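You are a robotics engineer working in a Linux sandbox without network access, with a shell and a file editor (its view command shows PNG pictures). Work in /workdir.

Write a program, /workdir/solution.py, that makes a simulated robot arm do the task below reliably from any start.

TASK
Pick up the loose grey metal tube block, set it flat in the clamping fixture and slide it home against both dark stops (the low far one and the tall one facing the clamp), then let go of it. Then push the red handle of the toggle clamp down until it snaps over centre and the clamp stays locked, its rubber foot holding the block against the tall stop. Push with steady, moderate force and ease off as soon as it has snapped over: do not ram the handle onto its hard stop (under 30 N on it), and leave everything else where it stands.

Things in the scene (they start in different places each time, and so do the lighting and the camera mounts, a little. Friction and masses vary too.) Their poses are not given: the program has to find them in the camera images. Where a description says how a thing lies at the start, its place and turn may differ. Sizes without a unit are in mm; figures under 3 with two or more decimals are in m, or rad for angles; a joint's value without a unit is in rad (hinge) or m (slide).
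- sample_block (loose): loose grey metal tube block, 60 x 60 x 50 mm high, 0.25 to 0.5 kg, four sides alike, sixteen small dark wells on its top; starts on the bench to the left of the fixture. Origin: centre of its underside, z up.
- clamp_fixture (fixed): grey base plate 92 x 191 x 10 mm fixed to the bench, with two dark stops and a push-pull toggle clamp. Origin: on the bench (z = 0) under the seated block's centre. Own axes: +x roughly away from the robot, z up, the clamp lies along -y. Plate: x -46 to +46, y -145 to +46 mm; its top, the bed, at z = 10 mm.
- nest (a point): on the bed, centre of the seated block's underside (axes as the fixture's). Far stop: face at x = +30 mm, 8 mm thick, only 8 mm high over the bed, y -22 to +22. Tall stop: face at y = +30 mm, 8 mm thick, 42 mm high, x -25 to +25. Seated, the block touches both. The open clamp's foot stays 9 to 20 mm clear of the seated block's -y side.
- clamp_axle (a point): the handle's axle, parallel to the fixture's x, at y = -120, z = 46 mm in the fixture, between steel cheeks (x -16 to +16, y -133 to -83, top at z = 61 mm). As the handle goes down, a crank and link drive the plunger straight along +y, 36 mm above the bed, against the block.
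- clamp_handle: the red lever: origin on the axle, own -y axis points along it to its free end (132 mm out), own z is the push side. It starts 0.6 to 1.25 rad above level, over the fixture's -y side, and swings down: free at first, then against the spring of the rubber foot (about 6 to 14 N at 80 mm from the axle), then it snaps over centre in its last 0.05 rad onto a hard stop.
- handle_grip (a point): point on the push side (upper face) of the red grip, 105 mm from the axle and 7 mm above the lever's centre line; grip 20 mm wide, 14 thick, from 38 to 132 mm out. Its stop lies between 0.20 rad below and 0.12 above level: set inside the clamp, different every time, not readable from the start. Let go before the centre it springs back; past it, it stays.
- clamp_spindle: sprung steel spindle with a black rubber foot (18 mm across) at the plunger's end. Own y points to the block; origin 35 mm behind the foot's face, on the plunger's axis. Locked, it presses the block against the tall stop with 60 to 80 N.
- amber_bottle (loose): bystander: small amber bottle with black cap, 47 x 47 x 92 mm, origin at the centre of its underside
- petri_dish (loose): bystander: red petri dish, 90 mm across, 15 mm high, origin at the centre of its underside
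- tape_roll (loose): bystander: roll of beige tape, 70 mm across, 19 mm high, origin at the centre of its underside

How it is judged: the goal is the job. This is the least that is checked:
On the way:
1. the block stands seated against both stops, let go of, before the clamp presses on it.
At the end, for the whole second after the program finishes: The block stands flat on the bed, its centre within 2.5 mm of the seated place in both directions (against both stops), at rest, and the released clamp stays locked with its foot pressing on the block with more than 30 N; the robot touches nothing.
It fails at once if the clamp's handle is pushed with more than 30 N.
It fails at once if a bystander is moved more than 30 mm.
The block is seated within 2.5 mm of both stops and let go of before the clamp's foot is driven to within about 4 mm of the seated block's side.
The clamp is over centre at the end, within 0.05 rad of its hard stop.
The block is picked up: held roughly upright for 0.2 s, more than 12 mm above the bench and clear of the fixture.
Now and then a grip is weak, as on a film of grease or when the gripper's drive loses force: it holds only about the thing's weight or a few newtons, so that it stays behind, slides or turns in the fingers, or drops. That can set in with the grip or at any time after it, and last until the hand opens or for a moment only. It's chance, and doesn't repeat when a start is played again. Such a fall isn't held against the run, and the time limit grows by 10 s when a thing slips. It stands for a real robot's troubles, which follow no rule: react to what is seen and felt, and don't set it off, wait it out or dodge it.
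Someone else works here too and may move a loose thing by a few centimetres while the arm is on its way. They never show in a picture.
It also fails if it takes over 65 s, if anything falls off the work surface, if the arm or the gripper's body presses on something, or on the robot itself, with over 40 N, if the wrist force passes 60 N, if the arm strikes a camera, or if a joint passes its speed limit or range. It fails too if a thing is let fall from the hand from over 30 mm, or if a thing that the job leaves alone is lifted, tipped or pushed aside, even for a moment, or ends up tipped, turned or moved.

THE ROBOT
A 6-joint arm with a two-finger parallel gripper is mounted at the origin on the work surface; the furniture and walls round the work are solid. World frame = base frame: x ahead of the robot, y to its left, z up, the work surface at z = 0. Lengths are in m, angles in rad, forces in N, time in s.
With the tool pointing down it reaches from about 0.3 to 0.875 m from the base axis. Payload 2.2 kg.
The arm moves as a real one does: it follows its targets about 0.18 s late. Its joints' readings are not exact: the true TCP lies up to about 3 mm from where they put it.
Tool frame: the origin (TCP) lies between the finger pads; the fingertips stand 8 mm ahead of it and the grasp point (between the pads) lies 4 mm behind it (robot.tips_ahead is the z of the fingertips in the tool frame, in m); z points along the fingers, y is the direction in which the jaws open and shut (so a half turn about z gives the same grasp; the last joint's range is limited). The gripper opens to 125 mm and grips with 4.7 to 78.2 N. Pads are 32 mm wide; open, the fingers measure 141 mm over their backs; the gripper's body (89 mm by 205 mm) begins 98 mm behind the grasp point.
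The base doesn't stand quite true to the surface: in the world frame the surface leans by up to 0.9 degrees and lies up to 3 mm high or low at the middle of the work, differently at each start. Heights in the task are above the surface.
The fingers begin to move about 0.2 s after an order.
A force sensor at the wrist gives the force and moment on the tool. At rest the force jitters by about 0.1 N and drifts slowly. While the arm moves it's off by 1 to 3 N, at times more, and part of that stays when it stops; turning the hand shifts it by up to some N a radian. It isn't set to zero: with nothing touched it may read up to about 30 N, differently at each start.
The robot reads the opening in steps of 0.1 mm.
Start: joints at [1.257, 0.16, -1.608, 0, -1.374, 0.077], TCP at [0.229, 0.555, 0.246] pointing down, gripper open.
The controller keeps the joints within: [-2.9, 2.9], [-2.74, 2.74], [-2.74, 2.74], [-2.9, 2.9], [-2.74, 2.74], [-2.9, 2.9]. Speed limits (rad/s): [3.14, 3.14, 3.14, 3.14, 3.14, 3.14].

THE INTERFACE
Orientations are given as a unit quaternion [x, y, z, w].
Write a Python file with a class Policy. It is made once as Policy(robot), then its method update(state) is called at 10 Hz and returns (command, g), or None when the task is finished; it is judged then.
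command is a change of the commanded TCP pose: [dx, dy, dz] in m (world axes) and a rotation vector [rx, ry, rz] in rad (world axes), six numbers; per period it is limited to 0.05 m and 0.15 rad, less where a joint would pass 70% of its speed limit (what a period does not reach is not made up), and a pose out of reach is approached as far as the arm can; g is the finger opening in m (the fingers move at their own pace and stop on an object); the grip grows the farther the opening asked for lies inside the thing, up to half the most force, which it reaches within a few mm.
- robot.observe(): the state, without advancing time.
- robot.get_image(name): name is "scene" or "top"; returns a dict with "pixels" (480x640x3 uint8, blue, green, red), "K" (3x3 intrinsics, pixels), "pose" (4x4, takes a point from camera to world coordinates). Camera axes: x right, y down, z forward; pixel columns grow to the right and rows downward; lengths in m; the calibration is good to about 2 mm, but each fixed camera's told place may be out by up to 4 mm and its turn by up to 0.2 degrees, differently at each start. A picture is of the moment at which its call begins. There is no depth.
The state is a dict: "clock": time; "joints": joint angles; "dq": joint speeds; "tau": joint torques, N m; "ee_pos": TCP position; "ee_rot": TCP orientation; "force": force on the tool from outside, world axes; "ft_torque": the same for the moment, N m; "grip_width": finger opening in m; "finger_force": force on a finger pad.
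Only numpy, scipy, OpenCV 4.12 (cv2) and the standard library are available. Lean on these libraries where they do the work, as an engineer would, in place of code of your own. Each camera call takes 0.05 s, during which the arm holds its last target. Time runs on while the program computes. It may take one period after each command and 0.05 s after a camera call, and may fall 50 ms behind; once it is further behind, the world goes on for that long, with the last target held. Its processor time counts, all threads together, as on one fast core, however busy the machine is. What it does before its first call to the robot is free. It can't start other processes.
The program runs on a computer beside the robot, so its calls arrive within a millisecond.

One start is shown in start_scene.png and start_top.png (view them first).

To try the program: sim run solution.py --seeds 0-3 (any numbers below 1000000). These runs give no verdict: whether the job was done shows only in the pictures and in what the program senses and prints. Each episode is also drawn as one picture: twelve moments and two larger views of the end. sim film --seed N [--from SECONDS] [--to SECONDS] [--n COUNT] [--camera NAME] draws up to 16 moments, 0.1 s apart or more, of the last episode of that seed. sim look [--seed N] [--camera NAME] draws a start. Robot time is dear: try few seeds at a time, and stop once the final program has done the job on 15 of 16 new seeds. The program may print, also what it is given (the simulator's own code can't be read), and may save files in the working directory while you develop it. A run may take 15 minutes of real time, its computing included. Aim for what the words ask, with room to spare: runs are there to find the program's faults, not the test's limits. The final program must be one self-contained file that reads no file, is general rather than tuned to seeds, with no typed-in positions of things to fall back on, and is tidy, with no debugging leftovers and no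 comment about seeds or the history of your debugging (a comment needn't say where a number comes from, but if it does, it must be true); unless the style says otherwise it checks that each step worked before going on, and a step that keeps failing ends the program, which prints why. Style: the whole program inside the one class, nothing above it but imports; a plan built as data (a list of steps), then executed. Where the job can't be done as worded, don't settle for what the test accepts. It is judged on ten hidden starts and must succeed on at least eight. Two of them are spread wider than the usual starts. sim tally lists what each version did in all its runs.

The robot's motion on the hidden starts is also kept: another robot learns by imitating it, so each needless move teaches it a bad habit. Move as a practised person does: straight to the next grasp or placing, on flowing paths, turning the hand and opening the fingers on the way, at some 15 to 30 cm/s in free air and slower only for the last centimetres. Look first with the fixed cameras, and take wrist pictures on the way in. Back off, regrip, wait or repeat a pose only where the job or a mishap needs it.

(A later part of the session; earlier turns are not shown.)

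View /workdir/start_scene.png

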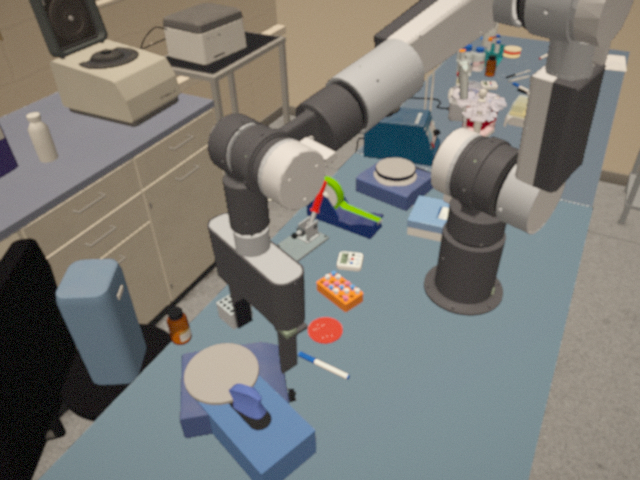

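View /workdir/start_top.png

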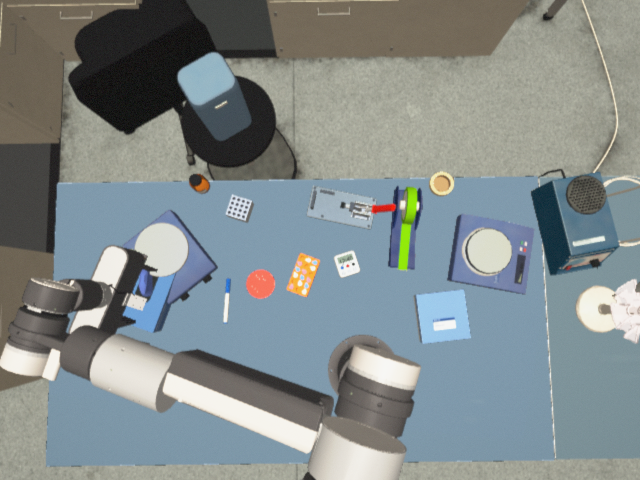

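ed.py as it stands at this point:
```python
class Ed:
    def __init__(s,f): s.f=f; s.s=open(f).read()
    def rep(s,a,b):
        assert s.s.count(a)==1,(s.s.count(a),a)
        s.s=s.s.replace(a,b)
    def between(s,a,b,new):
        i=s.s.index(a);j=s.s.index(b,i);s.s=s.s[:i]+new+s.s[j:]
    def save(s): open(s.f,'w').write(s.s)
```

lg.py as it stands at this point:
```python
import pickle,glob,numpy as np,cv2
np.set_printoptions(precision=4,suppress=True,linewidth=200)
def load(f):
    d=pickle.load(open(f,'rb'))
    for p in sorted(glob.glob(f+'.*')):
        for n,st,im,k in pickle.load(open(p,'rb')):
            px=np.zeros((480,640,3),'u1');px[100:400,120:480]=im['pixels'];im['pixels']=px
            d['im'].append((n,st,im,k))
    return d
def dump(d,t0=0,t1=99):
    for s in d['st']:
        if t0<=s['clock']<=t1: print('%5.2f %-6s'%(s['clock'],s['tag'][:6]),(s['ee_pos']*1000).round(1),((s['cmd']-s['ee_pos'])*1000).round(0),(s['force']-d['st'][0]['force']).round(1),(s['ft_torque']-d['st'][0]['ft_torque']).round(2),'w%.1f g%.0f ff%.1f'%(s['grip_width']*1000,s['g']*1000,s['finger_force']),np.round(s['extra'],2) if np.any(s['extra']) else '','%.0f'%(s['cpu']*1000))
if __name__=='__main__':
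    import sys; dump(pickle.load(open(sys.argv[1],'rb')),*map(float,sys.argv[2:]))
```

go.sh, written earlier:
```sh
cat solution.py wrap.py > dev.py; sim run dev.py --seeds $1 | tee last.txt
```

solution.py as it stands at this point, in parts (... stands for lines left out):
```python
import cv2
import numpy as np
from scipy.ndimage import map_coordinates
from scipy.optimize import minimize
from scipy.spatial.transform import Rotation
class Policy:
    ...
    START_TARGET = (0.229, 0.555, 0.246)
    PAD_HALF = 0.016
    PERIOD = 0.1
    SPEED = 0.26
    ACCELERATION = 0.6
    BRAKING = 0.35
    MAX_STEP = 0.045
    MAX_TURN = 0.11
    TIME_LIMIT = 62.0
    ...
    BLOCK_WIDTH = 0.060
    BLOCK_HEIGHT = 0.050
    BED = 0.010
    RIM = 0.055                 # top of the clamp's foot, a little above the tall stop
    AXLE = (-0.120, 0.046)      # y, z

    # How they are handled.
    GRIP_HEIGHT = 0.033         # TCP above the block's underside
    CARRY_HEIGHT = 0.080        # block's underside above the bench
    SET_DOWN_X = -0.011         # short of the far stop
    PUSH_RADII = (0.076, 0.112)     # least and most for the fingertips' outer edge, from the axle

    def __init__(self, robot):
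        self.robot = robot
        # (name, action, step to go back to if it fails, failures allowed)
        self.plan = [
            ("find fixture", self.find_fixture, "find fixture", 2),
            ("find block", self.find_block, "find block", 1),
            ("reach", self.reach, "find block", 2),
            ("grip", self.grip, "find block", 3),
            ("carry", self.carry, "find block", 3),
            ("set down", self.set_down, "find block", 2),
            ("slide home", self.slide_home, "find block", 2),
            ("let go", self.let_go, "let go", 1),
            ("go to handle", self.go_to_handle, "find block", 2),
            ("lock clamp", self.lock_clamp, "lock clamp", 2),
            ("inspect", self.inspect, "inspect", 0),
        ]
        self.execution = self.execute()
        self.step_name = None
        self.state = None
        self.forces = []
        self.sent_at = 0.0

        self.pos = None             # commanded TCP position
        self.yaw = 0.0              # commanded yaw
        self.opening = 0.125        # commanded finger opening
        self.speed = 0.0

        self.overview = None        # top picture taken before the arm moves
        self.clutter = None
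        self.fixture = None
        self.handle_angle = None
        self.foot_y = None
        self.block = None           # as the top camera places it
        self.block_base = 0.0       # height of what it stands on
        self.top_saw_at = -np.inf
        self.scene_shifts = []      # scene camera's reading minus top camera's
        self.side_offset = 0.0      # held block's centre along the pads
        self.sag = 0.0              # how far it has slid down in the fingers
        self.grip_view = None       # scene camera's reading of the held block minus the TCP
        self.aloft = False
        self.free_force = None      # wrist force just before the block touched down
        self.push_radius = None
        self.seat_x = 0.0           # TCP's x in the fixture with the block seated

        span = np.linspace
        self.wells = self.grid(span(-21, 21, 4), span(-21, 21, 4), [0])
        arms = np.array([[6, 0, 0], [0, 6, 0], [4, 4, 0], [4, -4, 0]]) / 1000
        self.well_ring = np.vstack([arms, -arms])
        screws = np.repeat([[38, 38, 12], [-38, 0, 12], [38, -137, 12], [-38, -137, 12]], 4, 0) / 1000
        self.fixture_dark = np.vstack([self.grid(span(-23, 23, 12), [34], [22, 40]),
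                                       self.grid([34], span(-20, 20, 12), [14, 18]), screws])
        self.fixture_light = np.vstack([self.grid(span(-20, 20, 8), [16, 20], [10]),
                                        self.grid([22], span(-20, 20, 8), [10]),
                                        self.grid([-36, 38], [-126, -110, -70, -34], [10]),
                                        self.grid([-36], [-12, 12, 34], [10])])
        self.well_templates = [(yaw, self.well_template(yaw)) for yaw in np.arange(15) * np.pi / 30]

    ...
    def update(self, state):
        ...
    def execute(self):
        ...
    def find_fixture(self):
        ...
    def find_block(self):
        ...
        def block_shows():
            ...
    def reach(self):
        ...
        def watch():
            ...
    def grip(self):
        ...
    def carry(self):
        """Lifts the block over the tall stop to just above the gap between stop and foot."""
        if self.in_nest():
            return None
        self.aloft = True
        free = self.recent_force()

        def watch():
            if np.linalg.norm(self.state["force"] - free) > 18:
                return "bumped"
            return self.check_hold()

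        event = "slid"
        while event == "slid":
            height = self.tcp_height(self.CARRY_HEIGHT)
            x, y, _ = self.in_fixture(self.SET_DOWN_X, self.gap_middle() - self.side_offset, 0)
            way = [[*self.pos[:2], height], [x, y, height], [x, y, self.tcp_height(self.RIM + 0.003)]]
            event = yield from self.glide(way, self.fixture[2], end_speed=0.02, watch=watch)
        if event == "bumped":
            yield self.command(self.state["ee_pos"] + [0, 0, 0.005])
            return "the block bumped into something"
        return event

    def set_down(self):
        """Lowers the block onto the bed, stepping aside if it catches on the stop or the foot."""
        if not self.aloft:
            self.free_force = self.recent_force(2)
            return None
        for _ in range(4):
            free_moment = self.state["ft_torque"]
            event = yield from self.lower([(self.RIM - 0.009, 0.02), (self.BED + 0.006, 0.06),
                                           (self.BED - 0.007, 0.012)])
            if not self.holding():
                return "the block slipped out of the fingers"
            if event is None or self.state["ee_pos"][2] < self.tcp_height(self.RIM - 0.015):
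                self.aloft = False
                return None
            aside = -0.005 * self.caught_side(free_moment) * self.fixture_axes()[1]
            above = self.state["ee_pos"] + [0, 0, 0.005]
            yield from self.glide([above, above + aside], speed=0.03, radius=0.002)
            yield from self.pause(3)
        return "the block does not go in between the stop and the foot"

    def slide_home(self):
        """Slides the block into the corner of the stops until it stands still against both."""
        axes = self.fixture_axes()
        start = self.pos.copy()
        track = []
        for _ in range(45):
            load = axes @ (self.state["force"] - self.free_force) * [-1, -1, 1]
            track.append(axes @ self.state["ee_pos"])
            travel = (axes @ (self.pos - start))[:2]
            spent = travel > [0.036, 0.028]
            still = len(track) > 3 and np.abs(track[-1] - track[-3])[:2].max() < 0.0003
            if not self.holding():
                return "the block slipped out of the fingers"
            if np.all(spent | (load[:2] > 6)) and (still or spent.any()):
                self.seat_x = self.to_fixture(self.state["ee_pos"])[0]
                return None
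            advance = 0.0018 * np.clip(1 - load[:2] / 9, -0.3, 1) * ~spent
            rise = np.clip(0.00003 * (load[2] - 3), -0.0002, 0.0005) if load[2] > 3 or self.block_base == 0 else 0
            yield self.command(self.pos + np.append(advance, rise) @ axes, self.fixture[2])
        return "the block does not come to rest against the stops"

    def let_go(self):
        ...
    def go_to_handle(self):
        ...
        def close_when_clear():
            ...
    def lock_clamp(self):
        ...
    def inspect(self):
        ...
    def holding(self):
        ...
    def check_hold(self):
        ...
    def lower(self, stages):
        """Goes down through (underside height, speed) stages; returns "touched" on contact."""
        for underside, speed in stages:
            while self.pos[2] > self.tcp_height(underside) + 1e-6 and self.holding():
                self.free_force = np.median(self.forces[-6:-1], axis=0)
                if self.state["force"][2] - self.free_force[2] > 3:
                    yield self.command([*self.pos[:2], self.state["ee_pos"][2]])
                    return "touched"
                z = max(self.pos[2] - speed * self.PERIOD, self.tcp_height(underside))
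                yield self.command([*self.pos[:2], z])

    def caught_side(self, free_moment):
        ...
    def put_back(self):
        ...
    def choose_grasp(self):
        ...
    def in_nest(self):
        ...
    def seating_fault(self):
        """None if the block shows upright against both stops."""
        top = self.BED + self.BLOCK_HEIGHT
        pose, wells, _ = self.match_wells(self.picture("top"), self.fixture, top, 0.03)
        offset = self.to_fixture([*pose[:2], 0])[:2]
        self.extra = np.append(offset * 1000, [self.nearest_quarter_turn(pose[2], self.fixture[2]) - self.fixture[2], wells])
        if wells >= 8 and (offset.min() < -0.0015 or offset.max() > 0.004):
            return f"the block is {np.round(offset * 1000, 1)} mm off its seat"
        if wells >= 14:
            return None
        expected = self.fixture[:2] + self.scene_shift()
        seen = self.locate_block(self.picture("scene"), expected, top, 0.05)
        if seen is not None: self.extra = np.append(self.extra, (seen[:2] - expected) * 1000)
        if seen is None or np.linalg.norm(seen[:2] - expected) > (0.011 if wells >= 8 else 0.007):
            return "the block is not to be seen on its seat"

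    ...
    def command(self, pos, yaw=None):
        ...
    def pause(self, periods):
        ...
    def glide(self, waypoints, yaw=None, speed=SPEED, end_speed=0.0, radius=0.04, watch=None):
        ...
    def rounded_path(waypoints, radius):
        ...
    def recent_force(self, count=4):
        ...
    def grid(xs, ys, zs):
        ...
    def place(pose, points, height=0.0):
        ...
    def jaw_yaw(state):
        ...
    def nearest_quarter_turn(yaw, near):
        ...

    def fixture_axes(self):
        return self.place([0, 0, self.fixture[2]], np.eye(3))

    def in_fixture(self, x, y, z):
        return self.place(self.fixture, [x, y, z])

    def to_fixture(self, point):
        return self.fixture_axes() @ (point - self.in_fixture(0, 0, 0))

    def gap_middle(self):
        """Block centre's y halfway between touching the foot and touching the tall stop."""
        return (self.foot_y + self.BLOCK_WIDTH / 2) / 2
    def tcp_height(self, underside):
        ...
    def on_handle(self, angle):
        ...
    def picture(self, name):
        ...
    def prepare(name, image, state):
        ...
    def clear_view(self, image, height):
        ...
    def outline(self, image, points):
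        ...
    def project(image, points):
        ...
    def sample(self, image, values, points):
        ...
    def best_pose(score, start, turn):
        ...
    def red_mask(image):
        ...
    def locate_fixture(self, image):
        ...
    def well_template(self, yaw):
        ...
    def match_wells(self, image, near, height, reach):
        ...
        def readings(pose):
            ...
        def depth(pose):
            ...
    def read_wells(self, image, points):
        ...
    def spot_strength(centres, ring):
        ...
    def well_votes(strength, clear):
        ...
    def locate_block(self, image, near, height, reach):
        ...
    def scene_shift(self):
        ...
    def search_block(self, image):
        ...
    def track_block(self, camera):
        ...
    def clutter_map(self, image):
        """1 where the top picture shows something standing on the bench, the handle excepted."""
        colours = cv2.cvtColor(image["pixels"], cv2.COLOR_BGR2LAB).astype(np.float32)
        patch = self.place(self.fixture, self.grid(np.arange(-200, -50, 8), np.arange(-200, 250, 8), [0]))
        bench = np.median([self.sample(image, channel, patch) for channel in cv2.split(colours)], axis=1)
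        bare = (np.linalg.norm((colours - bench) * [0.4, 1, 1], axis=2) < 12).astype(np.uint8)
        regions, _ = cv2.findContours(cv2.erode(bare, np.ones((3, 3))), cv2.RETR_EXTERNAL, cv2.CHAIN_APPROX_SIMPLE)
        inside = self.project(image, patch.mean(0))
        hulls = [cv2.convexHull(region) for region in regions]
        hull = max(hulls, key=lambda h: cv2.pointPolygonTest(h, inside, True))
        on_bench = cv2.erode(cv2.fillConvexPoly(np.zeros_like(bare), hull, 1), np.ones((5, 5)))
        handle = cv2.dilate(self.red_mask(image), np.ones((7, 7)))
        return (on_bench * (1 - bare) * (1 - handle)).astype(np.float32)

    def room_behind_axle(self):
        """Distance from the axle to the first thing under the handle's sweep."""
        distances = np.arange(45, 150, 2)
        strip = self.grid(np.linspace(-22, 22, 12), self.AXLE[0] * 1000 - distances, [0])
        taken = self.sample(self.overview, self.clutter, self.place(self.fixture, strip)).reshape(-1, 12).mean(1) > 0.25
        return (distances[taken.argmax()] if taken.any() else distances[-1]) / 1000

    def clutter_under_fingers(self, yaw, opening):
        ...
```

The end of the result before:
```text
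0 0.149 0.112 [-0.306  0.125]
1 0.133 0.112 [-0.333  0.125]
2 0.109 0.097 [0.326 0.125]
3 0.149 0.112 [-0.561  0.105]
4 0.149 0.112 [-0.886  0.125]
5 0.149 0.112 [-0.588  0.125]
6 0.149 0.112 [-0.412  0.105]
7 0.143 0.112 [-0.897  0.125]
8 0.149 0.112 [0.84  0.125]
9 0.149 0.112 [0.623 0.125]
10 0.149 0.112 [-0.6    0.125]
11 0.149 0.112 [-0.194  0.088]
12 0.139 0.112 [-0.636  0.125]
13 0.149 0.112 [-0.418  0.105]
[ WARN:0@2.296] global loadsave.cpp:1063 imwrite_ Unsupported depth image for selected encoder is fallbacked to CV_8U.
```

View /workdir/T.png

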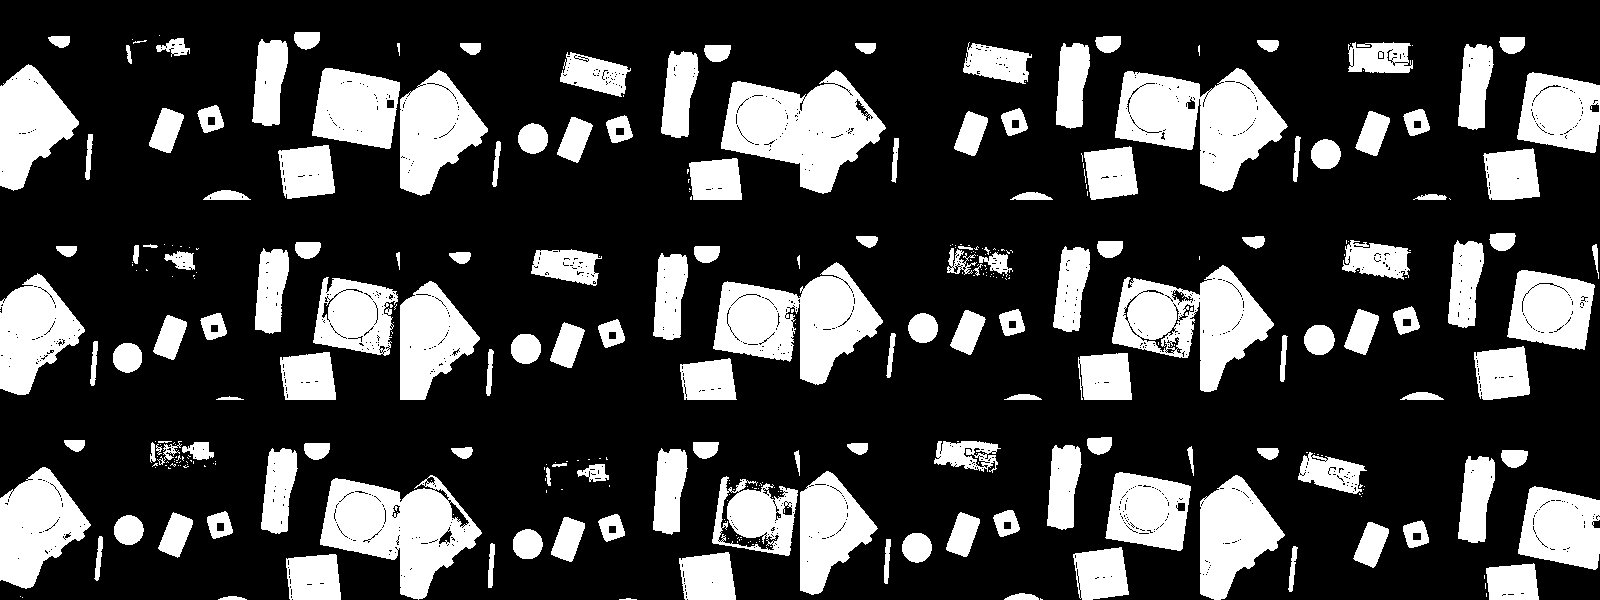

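```bash
cd /workdir; python3 - <<'E'
from ed import Ed
e=Ed('solution.py')
e.rep('''        handle = cv2.dilate(self.red_mask(image), np.ones((7, 7)))
        return (on_bench * (1 - bare) * (1 - handle)).astype(np.float32)''','''        return (on_bench * (1 - bare)).astype(np.float32)''')
e.rep(", the handle excepted.",".")
e.rep("axis=2) < 12)","axis=2) < 10)")
e.rep('''        taken = self.sample(self.overview, self.clutter, self.place''','''        others = self.clutter * (1 - cv2.dilate(self.red_mask(self.overview), np.ones((7, 7))))
        taken = self.sample(self.overview, others, self.place''')
e.save()
E
sh go.sh 2,5-11 | grep -v drawn
```

```text
seed 2: ran (16.29 s, 0.14 s of it while the program computed)
  peaks (forces smoothed over 0.04 s; joint_speed as a share of its limit): {'wrist_N': 15.95, 'joint_speed': 0.34}; upsets: ['sample_block was moved 19 mm at 1.7 s']
  printed:
    done: block seated and clamp locked
    log data/r221356210864.pkl t=14.9 r 0.097 shift [-6.4  4.5] 5 pushpeak 6.877730565593083 [[0.17, 0.18, 0.01, 12.0, -0.9, 4.39], [0.15, 0.54, -0.01, 16.0]]
seed 5: ran (15.95 s, 0.15 s of it while the program computed)
  peaks (forces smoothed over 0.04 s; joint_speed as a share of its limit): {'wrist_N': 16.11, 'joint_speed': 0.48}
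  printed:
    done: block seated and clamp locked
    log data/r221336481123.pkl t=14.6 r 0.112 shift [ 3.4 -3.6] 3 pushpeak 6.206680124696504 [[0.27, 0.32, -0.02, 11.0, 0.89, 2.36], [0.26, 0.78, -0.01, 16.0]]
seed 6: ran (15.77 s, 0.17 s of it while the program computed)
  peaks (forces smoothed over 0.04 s; joint_speed as a share of its limit): {'wrist_N': 15.86, 'joint_speed': 0.26}
  printed:
    done: block seated and clamp locked
    log data/r221342923851.pkl t=14.4 r 0.112 shift [8.7 0.5] 4 pushpeak 5.736189351582155 [[-27.11, 0.38, 0.0, 5.0, 0.03, 0.71], [0.86, 0.96, -0.0, 16.0]]
seed 7: ran (16.1 s, 0.2 s of it while the program computed)
  peaks (forces smoothed over 0.04 s; joint_speed as a share of its limit): {'wrist_N': 16.96, 'joint_speed': 0.42}
  printed:
    done: block seated and clamp locked
    log data/r221336980136.pkl t=14.8 r 0.112 shift [ 2.  -3.6] 3 pushpeak 5.631220322944728 [[-0.42, -0.17, 0.0, 14.0], [-0.35, 0.36, -0.0, 16.0]]
seed 8: ran (16.09 s, 0.19 s of it while the program computed)
  peaks (forces smoothed over 0.04 s; joint_speed as a share of its limit): {'wrist_N': 15.34, 'joint_speed': 0.4}; upsets: ['sample_block was moved 16 mm at 1.6 s']
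  printed:
    done: block seated and clamp locked
    log data/r221375222395.pkl t=14.7 r 0.112 shift [ 2.6 -2.8] 4 pushpeak 5.56304642285113 [[0.57, 0.1, 0.0, 15.0], [0.62, 0.7, -0.01, 16.0]]
seed 9: ran (16.1 s, 0.15 s of it while the program computed)
  peaks (forces smoothed over 0.04 s; joint_speed as a share of its limit): {'wrist_N': 15.56, 'joint_speed': 0.36}; upsets: ['sample_block was moved 22 mm at 1.6 s']
  printed:
    done: block seated and clamp locked
    log data/r221376536569.pkl t=14.8 r 0.112 shift [-8.2  5.5] 5 pushpeak 5.836926844771142 [[0.92, 0.49, 0.01, 14.0], [0.97, 0.86, -0.01, 16.0]]
seed 10: ran (16.11 s, 0.16 s of it while the program computed)
  peaks (forces smoothed over 0.04 s; joint_speed as a share of its limit): {'wrist_N': 14.98, 'joint_speed': 0.35}
  printed:
    done: block seated and clamp locked
    log data/r221366224418.pkl t=14.8 r 0.112 shift [ 0.5 -2.2] 3 pushpeak 5.8139709027977915 [[0.81, 0.85, -0.01, 11.0, 0.5, 1.9], [0.98, 1.17, -0.01, 16.0]]
seed 11: ran (16.41 s, 0.26 s of it while the program computed)
  peaks (forces smoothed over 0.04 s; joint_speed as a share of its limit): {'wrist_N': 14.28, 'joint_speed': 0.22}
  printed:
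    done: block seated and clamp locked
    log data/r221388683852.pkl t=15.1 r 0.112 shift [0.6 3.9] 2 pushpeak 5.540870241529774 [[-22.95, -15.79, -0.71, 0.0, 0.75, 1.29], [0.37, 1.67, -0.0, 16.0]]
8 run
```

```bash
cd /workdir; python3 - <<'E'
from ed import Ed
e=Ed('solution.py')
e.between("        if wells >= 8 and (offset.min()","        if wells >= 14:",'''        trusted = wells >= 14 or (wells >= 8 and np.abs(offset).max() < 0.008)
        if trusted and (offset.min() < -0.0015 or offset.max() > 0.004):
            return f"the block is {np.round(offset * 1000, 1)} mm off its seat"
''')
e.rep("(0.011 if wells >= 8 else 0.007)","(0.011 if trusted else 0.007)")
e.save()
E
cat > inj.py <<'E'

_Logged = Policy
class Policy(_Logged):
    _left=None; _used=False
    def update(s, st):
        out=super().update(st)
        if out is None: return out
        c,g=out
        if not s._used and s.fixture is not None:
            f=s.to_fixture(st['ee_pos']); n=s.step_name
            if MODE=='stay' and n=='carry': s._left=6; s._used=True
            if MODE=='drop' and n=='carry' and f[2]>.05: s._left=3; s._used=True
            if MODE=='late' and n=='set down' and f[2]<.085: s._left=3; s._used=True
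            if MODE=='rim' and n=='carry' and f[1]<.07: s._left=3; s._used=True
            if MODE=='stop' and n=='grip': s.foot_y+=.026; s._used=True
            if MODE=='foot' and n=='grip': s.foot_y-=.026; s._used=True
            if MODE=='short' and n=='slide home' : s.free_force=s.free_force+[8,8,0]; s._used=True
        if s._left: s._left-=1; g=max(g,.063)
        return c,g
E
cat > goi.sh <<'E'
(cat solution.py wrap.py; echo "MODE='$1'"; cat inj.py) > dev_$1.py; echo == $1; sim run dev_$1.py --seeds $2
E
sh goi.sh stay 5; sh goi.sh drop 6; sh goi.sh late 7; sh goi.sh stop 8; sh goi.sh foot 9;  sh goi.sh short 10
```

```text
== stay
seed 5: ran (18.79 s, 0.14 s of it while the program computed)
  peaks (forces smoothed over 0.04 s; joint_speed as a share of its limit): {'wrist_N': 15.94, 'joint_speed': 0.47}
  printed:
    'carry': the block slipped out of the fingers; going back to 'find block'
    done: block seated and clamp locked
    log data/r221438671881.pkl t=17.4 r 0.112 shift [ 3.4 -3.6] 3 pushpeak 6.204626096746324 [[0.2, 0.65, -0.01, 11.0, 0.65, 2.4], [0.12, 0.8, -0.01, 16.0]]
seed 5 drawn, picture: /workdir/pics/film_31_5.png
1 run
== drop
seed 6: ran (8.87 s, 0.12 s of it while the program computed)
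  peaks (forces smoothed over 0.04 s; joint_speed as a share of its limit): {'wrist_N': 5.16, 'joint_speed': 0.23}
  printed:
    'carry': the block slipped out of the fingers; going back to 'find block'
    'find block': the block is not to be seen standing upright; going back to 'find block'
    stopped: 'find block' failed: the block is not to be seen standing upright
    log data/r221463536442.pkl t=7.5 r 0.112 shift [8.6 0.5] 4 pushpeak 0 []
seed 6 drawn, picture: /workdir/pics/film_32_6.png
1 run
== late
seed 7: ran (17.77 s, 0.17 s of it while the program computed)
  peaks (forces smoothed over 0.04 s; joint_speed as a share of its limit): {'wrist_N': 18.32, 'joint_speed': 0.42}
  printed:
    'slide home': the block slipped out of the fingers; going back to 'find block'
    done: block seated and clamp locked
    log data/r221488274064.pkl t=16.4 r 0.112 shift [ 2.  -3.7] 3 pushpeak 5.588534026151137 [[-0.25, -0.18, 0.02, 14.0], [-0.2, 0.32, -0.01, 16.0]]
seed 7 drawn, picture: /workdir/pics/film_33_7.png
1 run
== stop
seed 8: ran (17.52 s, 0.22 s of it while the program computed)
  peaks (forces smoothed over 0.04 s; joint_speed as a share of its limit): {'wrist_N': 16.34, 'joint_speed': 0.4}; upsets: ['sample_block was moved 16 mm at 1.6 s']
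  printed:
    done: block seated and clamp locked
    log data/r221524045435.pkl t=16.2 r 0.112 shift [ 2.6 -2.8] 4 pushpeak 5.56630979813292 [[0.57, 0.17, 0.01, 16.0], [0.57, 0.67, -0.01, 16.0]]
seed 8 drawn, picture: /workdir/pics/film_34_8.png
1 run
== foot
seed 9: ran (16.73 s, 0.08 s of it while the program computed)
  peaks (forces smoothed over 0.04 s; joint_speed as a share of its limit): {'wrist_N': 12.77, 'joint_speed': 0.36}; upsets: ['sample_block was moved 22 mm at 1.5 s']
  printed:
    done: block seated and clamp locked
    log data/r221561994152.pkl t=15.4 r 0.112 shift [-8.2  5.5] 5 pushpeak 5.841558695285585 [[0.97, 0.52, 0.01, 14.0], [1.02, 0.83, -0.01, 16.0]]
seed 9 drawn, picture: /workdir/pics/film_35_9.png
1 run
== short
seed 10: ran (21.29 s, 0.14 s of it while the program computed)
  peaks (forces smoothed over 0.04 s; joint_speed as a share of its limit): {'wrist_N': 16.43, 'joint_speed': 0.35}
  printed:
    'go to handle': the block is not to be seen on its seat; going back to 'find block'
    done: block seated and clamp locked
    log data/r221597640564.pkl t=19.9 r 0.112 shift [ 0.5 -2.1] 3 pushpeak 5.773734770511352 [[-11.2, -6.55, 0.01, 10.0, -12.96, -3.17], [0.82, 1.11, -0.0, 10.0, 0.59, 2.06], [0.98, 1.17, -0.01, 16.0]]
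seed 10 drawn, picture: /workdir/pics/film_36_10.png
1 run
```

View /workdir/pics/film_32_6.png

```bash
cd /workdir; python3 lg.py data/r221463536442.pkl 3 7.5 | tr -s ' '; python3 lg.py data/r221524045435.pkl 5 9.5 | tr -s ' '; python3 lg.py data/r221488274064.pkl 5.8 9.5 | tr -s ' '
```

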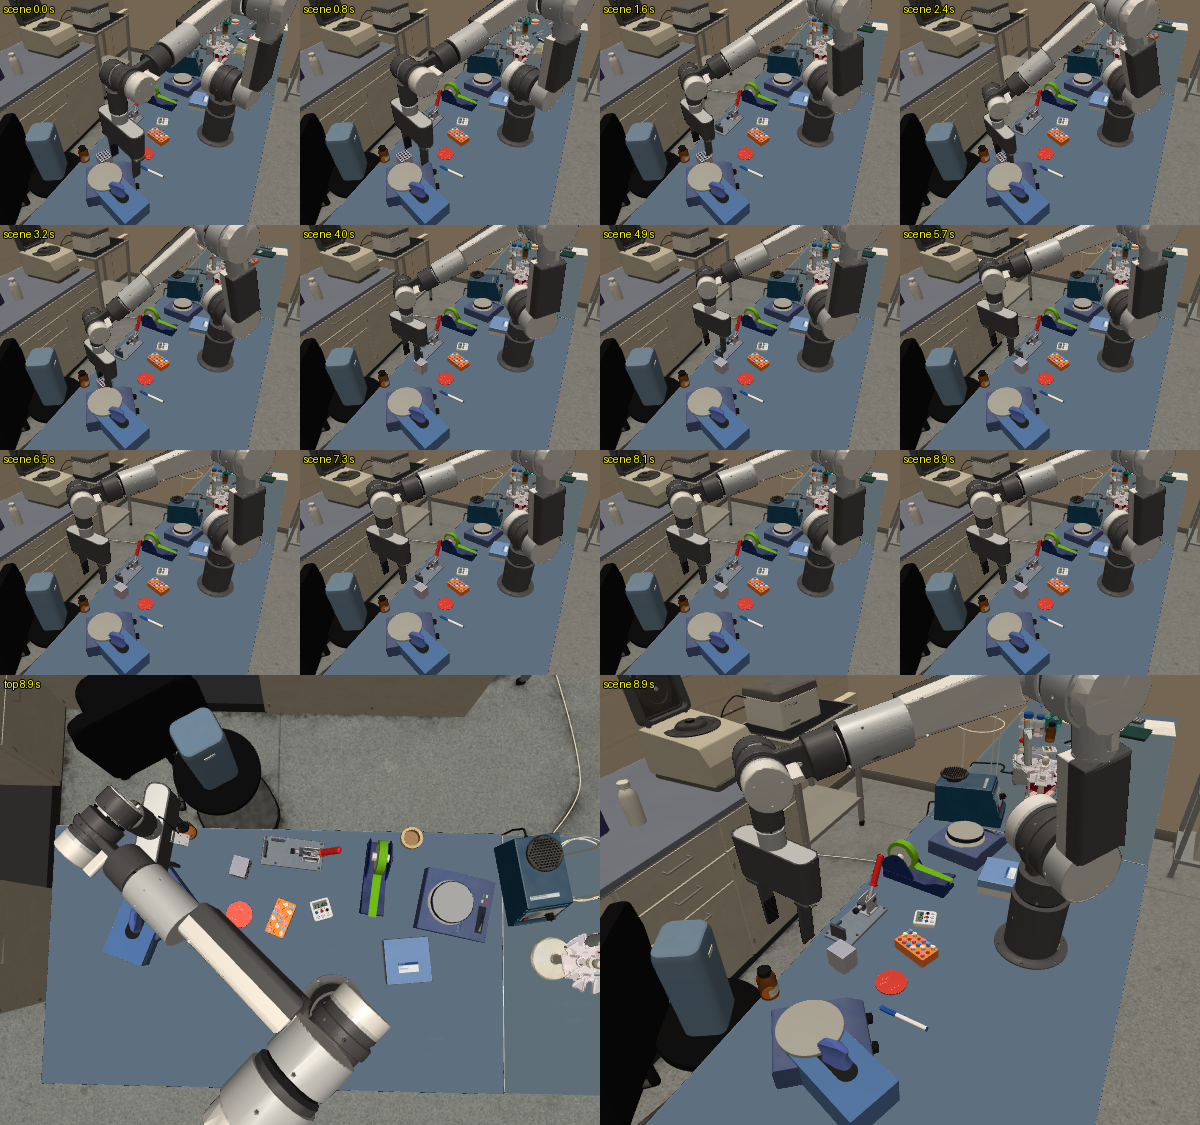

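```text
 3.07 carry [435.5 429.6 33.7] [ 0. -0. 28.] [0.2 0.2 0.9] [ 0.07 0.1 -0.03] w59.9 g55 ff39.0 [3. 6.04 6.02] 10
 3.22 carry [433.6 427.6 35.4] [ 3. -3. 61.] [ 0.5 0.3 -3.5] [ 0. -0.02 -0.02] w59.9 g55 ff39.0 [-1. 6.1 6.1] 11
 3.37 carry [433.7 427.7 54.1] [ 7. -36. 60.] [ 0.3 1.9 -2.7] [ 0.15 -0.11 -0. ] w59.9 g55 ff39.0 [-4. 6.19 6.19] 11
 3.52 carry [435.2 427.4 87.2] [ 10. -74. 27.] [ 0.8 2.1 -1.9] [0.34 0.03 0.02] w59.9 g55 ff39.0 [1. 7.25 7.25] 10
 3.67 carry [440.7 404.8 111.5] [ 10. -89. 7.] [-0.3 -0. 1.3] [-0.04 -0.03 0.05] w61.8 g55 ff0.0 [5. 8. 3.67] 10
 3.82 carry [445.5 368.1 117.4] [ 10. -91. 1.] [ 0.8 -2.1 0.3] [-0.17 -0.11 0.07] w62.9 g55 ff0.0 [-1. -1.65 -1.65] 11
 3.97 find b [450.3 330.1 121.4] [ 5. -53. -3.] [ 1.2 -0.1 0.5] [-0.15 -0.1 0.11] w63.0 g100 ff0.0 1
 4.07 find b [453.4 303.7 123. ] [ 2. -27. -4.] [-0.7 -2.8 0.4] [-0.26 -0.03 0.13] w63.0 g100 ff0.0 1
 4.17 find b [454.7 285.7 122.9] [ 0. -9. -4.] [-1.1 -0.7 -0.4] [-0.14 0.1 0.14] w56.3 g100 ff0.0 1
 4.27 find b [455.8 280.6 122.6] [-1. -4. -4.] [ 0.1 -0.1 0.8] [-0.06 -0.03 0.14] w73.3 g100 ff0.0 1
 4.37 find b [455.1 279.1 121.2] [ 0. -2. 4.] [-0.4 0.3 -0.2] [-0.03 0.04 0.16] w95.1 g100 ff0.0 71
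 4.57 find b [454.8 278.1 120.2] [ 0. 7. 33.] [-0.6 0.1 -0.1] [-0.01 0.02 0.16] w99.9 g100 ff0.0 68
 4.77 find b [453.2 276.5 123. ] [ 2. 30. 52.] [ 0.1 0. -1.5] [ 0.04 -0.05 0.13] w100.0 g100 ff0.0 66
 4.97 find b [457.9 285.4 152.4] [-3. 47. 36.] [ 1.7 -0. 2.1] [-0.01 -0.22 0.14] w100.0 g100 ff0.0 81
 5.17 find b [457. 304.8 174.4] [-2. 54. 28.] [ 0.8 -0.2 1.4] [-0.02 -0.13 0.16] w100.0 g100 ff0.0 60
 5.37 find b [455.5 329.6 187.9] [-0. 56. 28.] [ 0.9 -0.6 0.1] [-0.04 -0.09 0.13] w100.0 g100 ff0.0 80
 5.57 find b [455.1 355.8 201.3] [ 0. 57. 29.] [ 0.7 -1. 1. ] [-0.05 -0.05 0.12] w100.0 g100 ff0.0 70
 5.77 find b [455. 382.1 214.8] [ 0. 46. 23.] [-0.9 -0.3 1.1] [-0.03 -0.03 0.15] w100.0 g100 ff0.0 66
 5.97 find b [454.9 408.4 228.3] [ 0. 23. 12.] [-0.1 0.8 0.9] [ 0.05 -0.02 0.14] w100.0 g100 ff0.0 79
 6.17 find b [454.8 425.5 237. ] [0. 6. 3.] [-0.4 0.8 0.6] [ 0.08 -0.01 0.14] w100.0 g100 ff0.0 73
 6.37 find b [454.5 430.3 239.7] [1. 1. 0.] [-0.5 0.3 0.2] [0.03 0.01 0.13] w100.0 g100 ff0.0 64
 6.57 find b [454.7 430.9 240.3] [ 0. 1. -0.] [-0.7 -0.1 -0.1] [0. 0.01 0.13] w100.0 g100 ff0.0 0
 6.67 find b [454.7 431. 240.4] [ 0. 1. -0.] [-0.6 0. -0.1] [0.01 0.03 0.14] w100.0 g100 ff0.0 0
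 6.77 find b [454.7 431.2 240.4] [ 0. 0. -0.] [-0.6 0.1 -0.2] [-0. 0.01 0.12] w100.0 g100 ff0.0 127
 7.07 find b [454.7 431.3 240.5] [ 0. 0. -0.] [-0.6 0.1 0.1] [-0. 0.01 0.14] w100.0 g100 ff0.0 77
 7.27 find b [454.7 431.4 240.5] [ 0. 0. -0.] [-0.6 0.1 -0. ] [-0.01 0.05 0.14] w100.0 g100 ff0.0 1
 7.37 find b [454.7 431.4 240.5] [ 0. 0. -0.] [-0.6 0.1 -0. ] [-0. 0.02 0.15] w100.0 g100 ff0.0 0
 7.47 find b [454.7 431.4 240.5] [ 0. 0. -0.] [-0.5 -0. -0. ] [-0. 0.02 0.13] w100.0 g0 ff0.0 66
 5.12 set do [437.5 183.6 93.8] [ 1. -1. -6.] [ 1.2 -0.3 -3.4] [-0.07 -0.07 0.03] w59.9 g55 ff39.1 1
 5.22 set do [437.8 183.5 92. ] [ 0. -1. -6.] [ 1.7 -0.4 -2.9] [-0.06 -0.07 0.01] w59.9 g55 ff39.1 1
 5.32 set do [437.8 183.3 90. ] [ 0. -1. -6.] [ 1.2 -0.4 -3. ] [-0.07 -0.08 0.01] w59.9 g55 ff39.1 1
 5.42 set do [437.7 183. 87.8] [ 0. -0. -6.] [ 1.3 -0.7 -3.3] [-0.07 -0.05 0.03] w59.9 g55 ff39.1 1
 5.52 set do [437.7 182.8 85.8] [ 0. -0. -6.] [ 1.6 -0.7 -3.2] [-0.08 -0.06 0.04] w59.9 g55 ff39.1 1
 5.62 set do [438.9 183.1 85.5] [-1. -0. 0.] [-1. -1.3 9.3] [0.07 0.51 0.07] w59.9 g55 ff39.1 1
 5.72 set do [440.2 183.4 85.4] [-1. -0. 3.] [-0.8 -1.5 16.5] [0.18 0.69 0.1 ] w59.9 g55 ff39.1 1
 5.82 set do [440.2 183.5 85.5] [ 0. -2. 5.] [ 0.7 -0.7 10.7] [0.24 0.22 0.05] w59.9 g55 ff39.1 1
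 5.92 set do [439. 182.9 85.7] [ 1. -4. 5.] [ 1.8 -0.2 -1. ] [ 0.08 -0.14 0.01] w59.9 g55 ff39.1 1
 6.02 set do [437.2 181. 86.6] [ 3. -3. 4.] [ 0.8 -0.8 -3.5] [-0.1 0.06 0.03] w59.9 g55 ff39.1 1
 6.12 set do [439.3 180. 89.1] [ 1. -2. 1.] [ 1.9 -0.5 -2.7] [-0.05 -0.13 0.03] w59.9 g55 ff39.1 0
 6.22 set do [439.7 178.5 90.1] [ 1. -0. 0.] [ 1.1 -0.5 -3.1] [-0.1 -0.07 0.03] w59.9 g55 ff39.1 1
 6.32 set do [439.9 178. 90.4] [1. 0. 0.] [ 1.7 -0.3 -3.2] [-0.09 -0.08 0.02] w59.9 g55 ff39.1 1
 6.42 set do [439.9 177.9 90.5] [ 1. 1. -2.] [ 1.4 -0.4 -3.2] [-0.09 -0.08 0.03] w59.9 g55 ff39.1 1
 6.52 set do [439.8 178. 90.6] [ 1. 0. -4.] [ 1.5 -0.5 -3.1] [-0.06 -0.06 0.03] w59.9 g55 ff39.1 1
 6.62 set do [439.9 178.1 90.6] [ 1. 0. -6.] [ 1.4 -0.3 -2.9] [-0.1 -0.04 0.04] w59.9 g55 ff39.1 1
 6.72 set do [440.8 178.5 89.6] [-0. -0. -7.] [ 1.8 -0.6 -3. ] [-0.07 -0.07 0.02] w59.9 g55 ff39.1 1
 6.82 set do [441.5 178.9 87.9] [-1. -0. -7.] [ 1.7 -0.5 -2.8] [-0.04 -0.1 0.03] w59.9 g55 ff39.1 1
 6.92 set do [440.8 178.6 85.2] [-0. -0. -5.] [ 1.3 -0.3 -2.9] [-0.09 -0.04 0.03] w59.9 g55 ff39.1 1
 7.02 set do [440.3 178.4 82.7] [ 0. 0. -9.] [ 1.5 -0.3 -3.3] [-0.06 -0.07 0.04] w59.9 g55 ff39.1 1
 7.12 set do [440.1 178.3 81. ] [ 0. 0. -13.] [ 1.1 -0.2 -2.8] [-0.1 -0. 0.02] w59.9 g55 ff39.1 1
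 7.22 set do [441. 178.7 78.1] [ -0. -0. -16.] [ 1. -0.2 -2.5] [-0.06 -0.11 0.04] w59.9 g55 ff39.1 1
 7.32 set do [440.3 178.4 72.3] [ 0. 0. -17.] [ 2. -0.7 -3.7] [-0.08 -0.04 0.03] w59.9 g55 ff39.1 1
 7.42 set do [439.9 178.2 66.1] [ 1. 0. -16.] [ 0.8 -0.5 -3.4] [-0.08 -0.05 0.03] w59.9 g55 ff39.1 0
 7.52 set do [440. 178.2 60.2] [ 1. 0. -12.] [ 1.8 -0.4 -2.4] [-0.08 -0.06 0.01] w59.9 g55 ff39.1 1
 7.62 set do [440. 178.2 54.4] [ 1. 0. -7.] [ 1.7 -0.4 -3.5] [-0.07 -0.1 0.03] w59.9 g55 ff39.1 1
 7.72 set do [439.3 177.9 50.4] [ 1. 1. -4.] [ 0.8 -0.3 -3.6] [-0.1 -0.01 0.02] w59.9 g55 ff39.1 0
 7.82 set do [440.1 178.2 49. ] [ 0. 0. -4.] [ 1.6 -0.3 -2.7] [-0.08 -0.08 0.04] w59.9 g55 ff39.1 1
 7.92 set do [440.4 178.4 47.9] [ 0. 0. -4.] [ 1.5 -0.7 -3. ] [-0.07 -0.1 0.03] w59.9 g55 ff39.1 1
 8.02 set do [440.3 178.3 46.6] [ 0. 0. -4.] [ 1.4 -0.3 -2.8] [-0.1 -0.06 0.04] w59.9 g55 ff39.1 1
 8.12 set do [440.2 178.3 45.3] [ 0. 0. -4.] [ 1.1 -0.4 -2.8] [-0.08 -0.05 0.02] w59.9 g55 ff39.1 1
 8.22 set do [440.1 178.3 44. ] [ 0. 0. -4.] [ 1.2 -0.9 -2.8] [-0.08 -0.06 0.02] w59.9 g55 ff39.1 1
 8.32 set do [440.7 178.5 43.7] [-0. -0. 0.] [0. 0.2 7.6] [-0.23 0.31 -0.01] w59.9 g55 ff39.1 1
 8.42 slide [441.1 178.5 43.7] [1. 2. 0.] [-0.6 -0.8 12.3] [-0.41 0.68 0.01] w59.9 g55 ff39.1 1
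 8.52 slide [441.1 178.5 43.7] [2. 4. 1.] [ 0.1 -0.8 9.9] [-0.38 0.56 0.02] w59.9 g55 ff39.1 1
 8.62 slide [441.1 178.5 43.7] [4. 5. 1.] [ 0.7 -1.2 4.5] [-0.42 0.18 0.04] w59.9 g55 ff39.1 1
 8.72 slide [441.8 179.2 43.8] [5. 6. 1.] [ 1.4 -1.2 0.2] [-0.35 -0.06 0.01] w59.9 g55 ff39.1 1
 8.82 slide [443. 181. 43.8] [5. 6. 1.] [ 1.9 -1. -3.3] [-0.53 -0.09 -0.08] w59.9 g55 ff39.1 1
 8.92 slide [443.2 181.1 43.9] [6. 7. 1.] [ 0.4 -7.6 0.9] [-1.88 0.15 -0.12] w59.9 g55 ff39.0 1
 9.02 slide [444. 181.2 44. ] [7. 6. 1.] [ -0.4 -11.8 3.8] [-2.76 0.34 -0.19] w59.9 g55 ff39.0 1
 9.12 slide [445.2 181.3 44.1] [7. 6. 1.] [ -0.9 -14.1 5.4] [-3.22 0.42 -0.19] w59.9 g55 ff39.0 1
 9.22 slide [446.2 181.4 44.1] [7. 5. 1.] [ -1.4 -15.2 5.9] [-3.56 0.49 -0.23] w59.8 g55 ff39.0 1
 9.32 slide [447. 181.4 44.1] [7. 5. 1.] [ -1.4 -15.2 5.9] [-3.57 0.5 -0.22] w59.8 g55 ff39.0 1
 9.42 slide [448.4 181.5 44.1] [7. 4. 1.] [ -0.6 -13.9 3.1] [-3.3 0.33 -0.2 ] w59.9 g55 ff39.0 1
 5.87 slide [468.7 160.1 66.8] [2. 2. 6.] [ 1.7 0.1 -1.1] [-0.04 -0.21 0.06] w62.9 g55 ff0.0 1
 5.97 find b [467.2 159.6 67.1] [3. 2. 6.] [-1. -0.4 -0.8] [-0.06 0.09 0.05] w63.0 g100 ff0.0 0
 6.07 find b [468. 160.2 70.2] [3. 2. 3.] [-0.5 0.5 -3.7] [-0. 0.03 0.07] w59.4 g100 ff39.0 1
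 6.17 find b [469.2 160.6 71.8] [1. 1. 1.] [-0.1 0.4 -3.5] [-0.01 0.01 0.06] w59.4 g100 ff39.0 1
 6.27 find b [470.7 161.1 73.3] [-0. 1. -0.] [0.1 0.1 0.4] [-0.05 -0.03 0.05] w76.4 g100 ff0.0 1
 6.37 reach [470.5 161. 73.3] [-1. 1. -6.] [-0.3 0. -0.3] [-0.07 0.04 0.07] w96.2 g100 ff0.0 143
 6.57 reach [470.3 161.1 73.3] [ -3. 3. -22.] [-0.4 -0. -0.3] [-0.06 0.04 0.05] w99.9 g100 ff0.0 [ 1.79 -3.57 0. ] 29
 6.72 reach [471.5 162.6 71. ] [ -6. 2. -27.] [-0.5 -0.4 0.6] [-0.08 0.02 0.06] w100.0 g100 ff0.0 [ 1.79 -3.55 0. ] 28
 6.87 reach [467.4 163.1 56.8] [ -2. 1. -14.] [-1.1 -0.3 -1.1] [-0.09 0.11 0.04] w100.0 g100 ff0.0 [ 1.8 -3.51 0. ] 29
 7.02 reach [465.2 163.6 46.7] [ 1. 1. -4.] [-0.5 0.3 -0.7] [-0.03 0.05 0.05] w100.0 g100 ff0.0 [ 1.69 -3.43 0. ] 19
 7.17 grip [465.5 164.2 44.3] [ 0. 0. -1.] [-0.2 0.1 -0.3] [-0.03 0.01 0.03] w100.0 g55 ff0.0 [ 1.72 -3.41 0. ] 20
 7.32 grip [465.7 164.3 44. ] [ 0. 0. -1.] [-0.1 0.2 -0.1] [-0.02 0.04 0.06] w100.0 g55 ff0.0 1
 7.42 grip [465.6 164.3 43.8] [ 0. 0. -1.] [-0.4 0.1 -0.2] [-0.04 0.02 0.06] w100.0 g55 ff0.0 1
 7.52 grip [465.5 164.2 43.7] [ 0. 0. -1.] [-0.2 0.3 -0. ] [-0.04 0.02 0.07] w82.9 g55 ff0.0 1
 7.62 grip [465.9 164.4 43.8] [-0. -0. -1.] [2.5 0.2 1.8] [0.33 0.74 0.08] w60.3 g55 ff3.8 0
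 7.72 slide [465.8 164.4 43.8] [ 2. 2. -1.] [-0.8 0.3 2.3] [-0.02 0.16 0.06] w59.9 g55 ff39.0 [-4.81 0.14 9. 1. ] 21
 7.87 slide [465.8 164.4 43.8] [ 3. 3. -1.] [-0.8 0.1 3.1] [-0.1 0.06 0.04] w59.9 g55 ff39.0 1
 7.97 slide [465.9 164.4 43.8] [ 5. 4. -1.] [-2.9 -2. 11.6] [-0.55 0.41 0.01] w59.9 g55 ff39.0 1
 8.07 slide [467.5 165.7 43.8] [ 4. 4. -0.] [-2.4 -1.4 10.6] [-0.48 0.31 0.03] w59.9 g55 ff39.0 1
 8.17 slide [468.9 166.9 43.9] [ 4. 4. -0.] [-2.6 -1.6 10. ] [-0.51 0.31 0.01] w59.9 g55 ff39.0 1
 8.27 slide [470.2 168. 43.9] [ 4. 4. -0.] [-2.1 -1.9 9.7] [-0.49 0.27 0.01] w59.9 g55 ff39.0 1
 8.37 slide [471.5 169.1 43.9] [ 5. 4. -0.] [-1.5 -1.9 7.9] [-0.62 0.37 -0.02] w59.9 g55 ff39.0 1
 8.47 slide [471.6 169.1 44. ] [ 6. 4. -0.] [-4.6 -4.3 12.5] [-1.07 0.8 -0.02] w59.9 g55 ff39.0 1
 8.57 slide [472.2 169. 44. ] [6. 5. 0.] [-5.4 -6.7 13.9] [-1.58 0.97 -0.08] w59.9 g55 ff39.0 1
 8.67 slide [472.9 169. 44. ] [6. 4. 0.] [-6.1 -8.3 14.8] [-1.86 1.14 -0.09] w59.9 g55 ff39.0 1
 8.77 slide [473.4 169. 44.1] [6. 4. 1.] [-6.3 -9.6 14.3] [-2.1 1.14 -0.13] w59.9 g55 ff39.0 1
 8.87 slide [473.5 169. 44.1] [6. 3. 1.] [-6.8 -9.6 13.9] [-2.16 1.31 -0.1 ] w59.9 g55 ff39.0 1
 8.97 slide [473.8 168.9 44.2] [7. 3. 1.] [ -6.2 -10.1 12.5] [-2.31 1.19 -0.12] w59.9 g55 ff39.0 0
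 9.07 slide [474.2 168.9 44.2] [7. 3. 1.] [-6.1 -9.4 10.9] [-2.19 1.16 -0.1 ] w59.9 g55 ff39.0 1
 9.17 slide [474.9 168.7 44.2] [7. 3. 1.] [-5. -8.4 8.6] [-1.93 0.99 -0.09] w59.9 g55 ff39.0 1
 9.27 slide [475.7 168.6 44.2] [7. 3. 1.] [-4.6 -7.5 6.7] [-1.72 0.88 -0.08] w59.9 g55 ff39.0 1
 9.37 slide [476.5 168.4 44.2] [7. 3. 1.] [-4.3 -7.1 6.1] [-1.62 0.81 -0.08] w59.9 g55 ff39.0 1
 9.47 slide [477.4 168.3 44.2] [7. 3. 1.] [-4.5 -7.3 5.7] [-1.66 0.83 -0.09] w59.9 g55 ff39.0 1
```

```bash
cd /workdir; python3 - <<'E'
from ed import Ed
e=Ed('solution.py')
e.between('''            height = self.tcp_height(self.CARRY_HEIGHT)
            x, y, _ = self.in_fixture''','''            event = yield from self.glide(way, self.fixture[2], end''','''            goal = self.in_fixture(self.SET_DOWN_X, self.gap_middle() - self.side_offset,
                                   self.tcp_height(self.RIM + 0.003))
            line = np.linspace(self.pos, goal, 50)
            x, y, _ = self.to_fixture(line).T
            near_fixture = line[np.argmax((np.abs(x) < 0.1) & (y < 0.1))]
            high = self.tcp_height(self.CARRY_HEIGHT)
            way = [[*near_fixture[:2], high], [*goal[:2], high], goal]
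            if self.pos[2] < self.tcp_height(self.LIFT_HEIGHT):
                way.insert(0, [*self.pos[:2], self.tcp_height(self.LIFT_HEIGHT)])
''')
e.rep("    CARRY_HEIGHT = 0.080        # block's underside above the bench","    LIFT_HEIGHT = 0.045         # block's underside, over the bench\n    CARRY_HEIGHT = 0.078        # block's underside, over the fixture")
e.rep("return self.fixture_axes() @ (point - self.in_fixture(0, 0, 0))","return (points - self.in_fixture(0, 0, 0)) @ self.fixture_axes().T")
e.rep("def to_fixture(self, point)","def to_fixture(self, points)")
e.rep("(self.BED + 0.006, 0.06)","(self.BED + 0.006, 0.045)")
e.rep('''                    return "touched"
''','''                    if self.state["force"][2] - self.free_force[2] > 2:
                        return "touched"
''')
e.between("            if np.all(spent | (load[:2] > 6))","            yield self.command(self.pos + np.append(advance",'''            # The push along x also has to overcome friction on the bed and on the tall stop.
            share = load[:2] / [9 + 0.3 * np.clip(load[1:], 0, 10).sum(), 9]
            if np.all(spent | (share > 0.65)) and (still or spent.any()):
                self.seat_x = self.to_fixture(self.state["ee_pos"])[0]
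                return None
            advance = 0.0018 * np.clip(1 - share, -0.3, 1) * ~spent
            rise = np.clip(0.00004 * (load[2] - 3), -0.0001, 0.0005)
''')
e.save()
E
sh go.sh 100-107 | grep -v drawn
```

```text
seed 100: ran (15.83 s, 0.18 s of it while the program computed)
  peaks (forces smoothed over 0.04 s; joint_speed as a share of its limit): {'wrist_N': 14.84, 'joint_speed': 0.24}
  printed:
    done: block seated and clamp locked
    log data/r221682521447.pkl t=14.5 r 0.112 shift [2.6 4.3] 3 pushpeak 5.28867386613058 [[-26.51, 1.72, -0.02, 8.0, 1.27, 1.17], [1.06, 1.59, -0.01, 16.0]]
seed 101: ran (15.19 s, 0.19 s of it while the program computed)
  peaks (forces smoothed over 0.04 s; joint_speed as a share of its limit): {'wrist_N': 14.31, 'joint_speed': 0.49}
  printed:
    done: block seated and clamp locked
    log data/r221663847014.pkl t=13.8 r 0.112 shift [1.3 7. ] 4 pushpeak 5.745360379187332 [[-0.41, 0.54, -0.0, 16.0], [-0.4, 1.01, -0.01, 16.0]]
seed 102: ran (16.52 s, 0.22 s of it while the program computed)
  peaks (forces smoothed over 0.04 s; joint_speed as a share of its limit): {'wrist_N': 18.05, 'joint_speed': 0.22}; upsets: ['sample_block was moved 26 mm at 1.8 s']
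  printed:
    'carry': the block slipped out of the fingers; going back to 'find block'
    done: block seated and clamp locked
    log data/r221681293673.pkl t=15.2 r 0.099 shift [-8.   0.3] 5 pushpeak 3.8509727990708598 [[0.43, 0.04, 0.01, 10.0, -0.38, 1.96], [0.42, 0.32, -0.0, 16.0]]
seed 103: ran (16.6 s, 0.15 s of it while the program computed)
  peaks (forces smoothed over 0.04 s; joint_speed as a share of its limit): {'wrist_N': 15.03, 'joint_speed': 0.49}; upsets: ['sample_block was moved 18 mm at 1.4 s']
  printed:
    done: block seated and clamp locked
    log data/r221669358010.pkl t=15.2 r 0.112 shift [-2.  -8.7] 5 pushpeak 6.352838924231037 [[-0.06, -0.18, 0.0, 16.0], [-0.0, 0.1, -0.0, 16.0]]
seed 104: ran (16.77 s, 0.32 s of it while the program computed)
  peaks (forces smoothed over 0.04 s; joint_speed as a share of its limit): {'wrist_N': 16.88, 'joint_speed': 0.33}
  printed:
    done: block seated and clamp locked
    log data/r221692526646.pkl t=15.4 r 0.112 shift [ 4.5 -0.2] 4 pushpeak 5.6283465139131295 [[-26.6, 0.91, -0.0, 9.0, 0.5, 1.73], [1.02, 1.1, -0.01, 16.0]]
seed 105: ran (15.33 s, 0.18 s of it while the program computed)
  peaks (forces smoothed over 0.04 s; joint_speed as a share of its limit): {'wrist_N': 16.3, 'joint_speed': 0.31}; upsets: ['sample_block was moved 29 mm at 1.5 s']
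  printed:
    done: block seated and clamp locked
    log data/r221707458349.pkl t=14.0 r 0.112 shift [-1.  -6.8] 2 pushpeak 6.113801591723131 [[0.65, 0.66, -0.01, 7.0, 1.3, 0.69], [0.74, 1.05, -0.01, 16.0]]
seed 106: ran (15.59 s, 0.19 s of it while the program computed)
  peaks (forces smoothed over 0.04 s; joint_speed as a share of its limit): {'wrist_N': 15.68, 'joint_speed': 0.28}
  printed:
    done: block seated and clamp locked
    log data/r221706709406.pkl t=14.2 r 0.112 shift [ 4.1 -1.6] 3 pushpeak 5.535571402327264 [[-0.26, 0.26, -0.01, 11.0, 0.72, -0.46], [-0.26, 0.42, -0.01, 16.0]]
seed 107: ran (16.86 s, 0.21 s of it while the program computed)
  peaks (forces smoothed over 0.04 s; joint_speed as a share of its limit): {'wrist_N': 14.83, 'joint_speed': 0.43}
  printed:
    done: block seated and clamp locked
    log data/r221713035781.pkl t=15.5 r 0.091 shift [3.1 5. ] 3 pushpeak 6.776377937421785 [[0.62, 0.01, -0.0, 16.0], [0.68, 0.41, -0.01, 16.0]]
8 run
```

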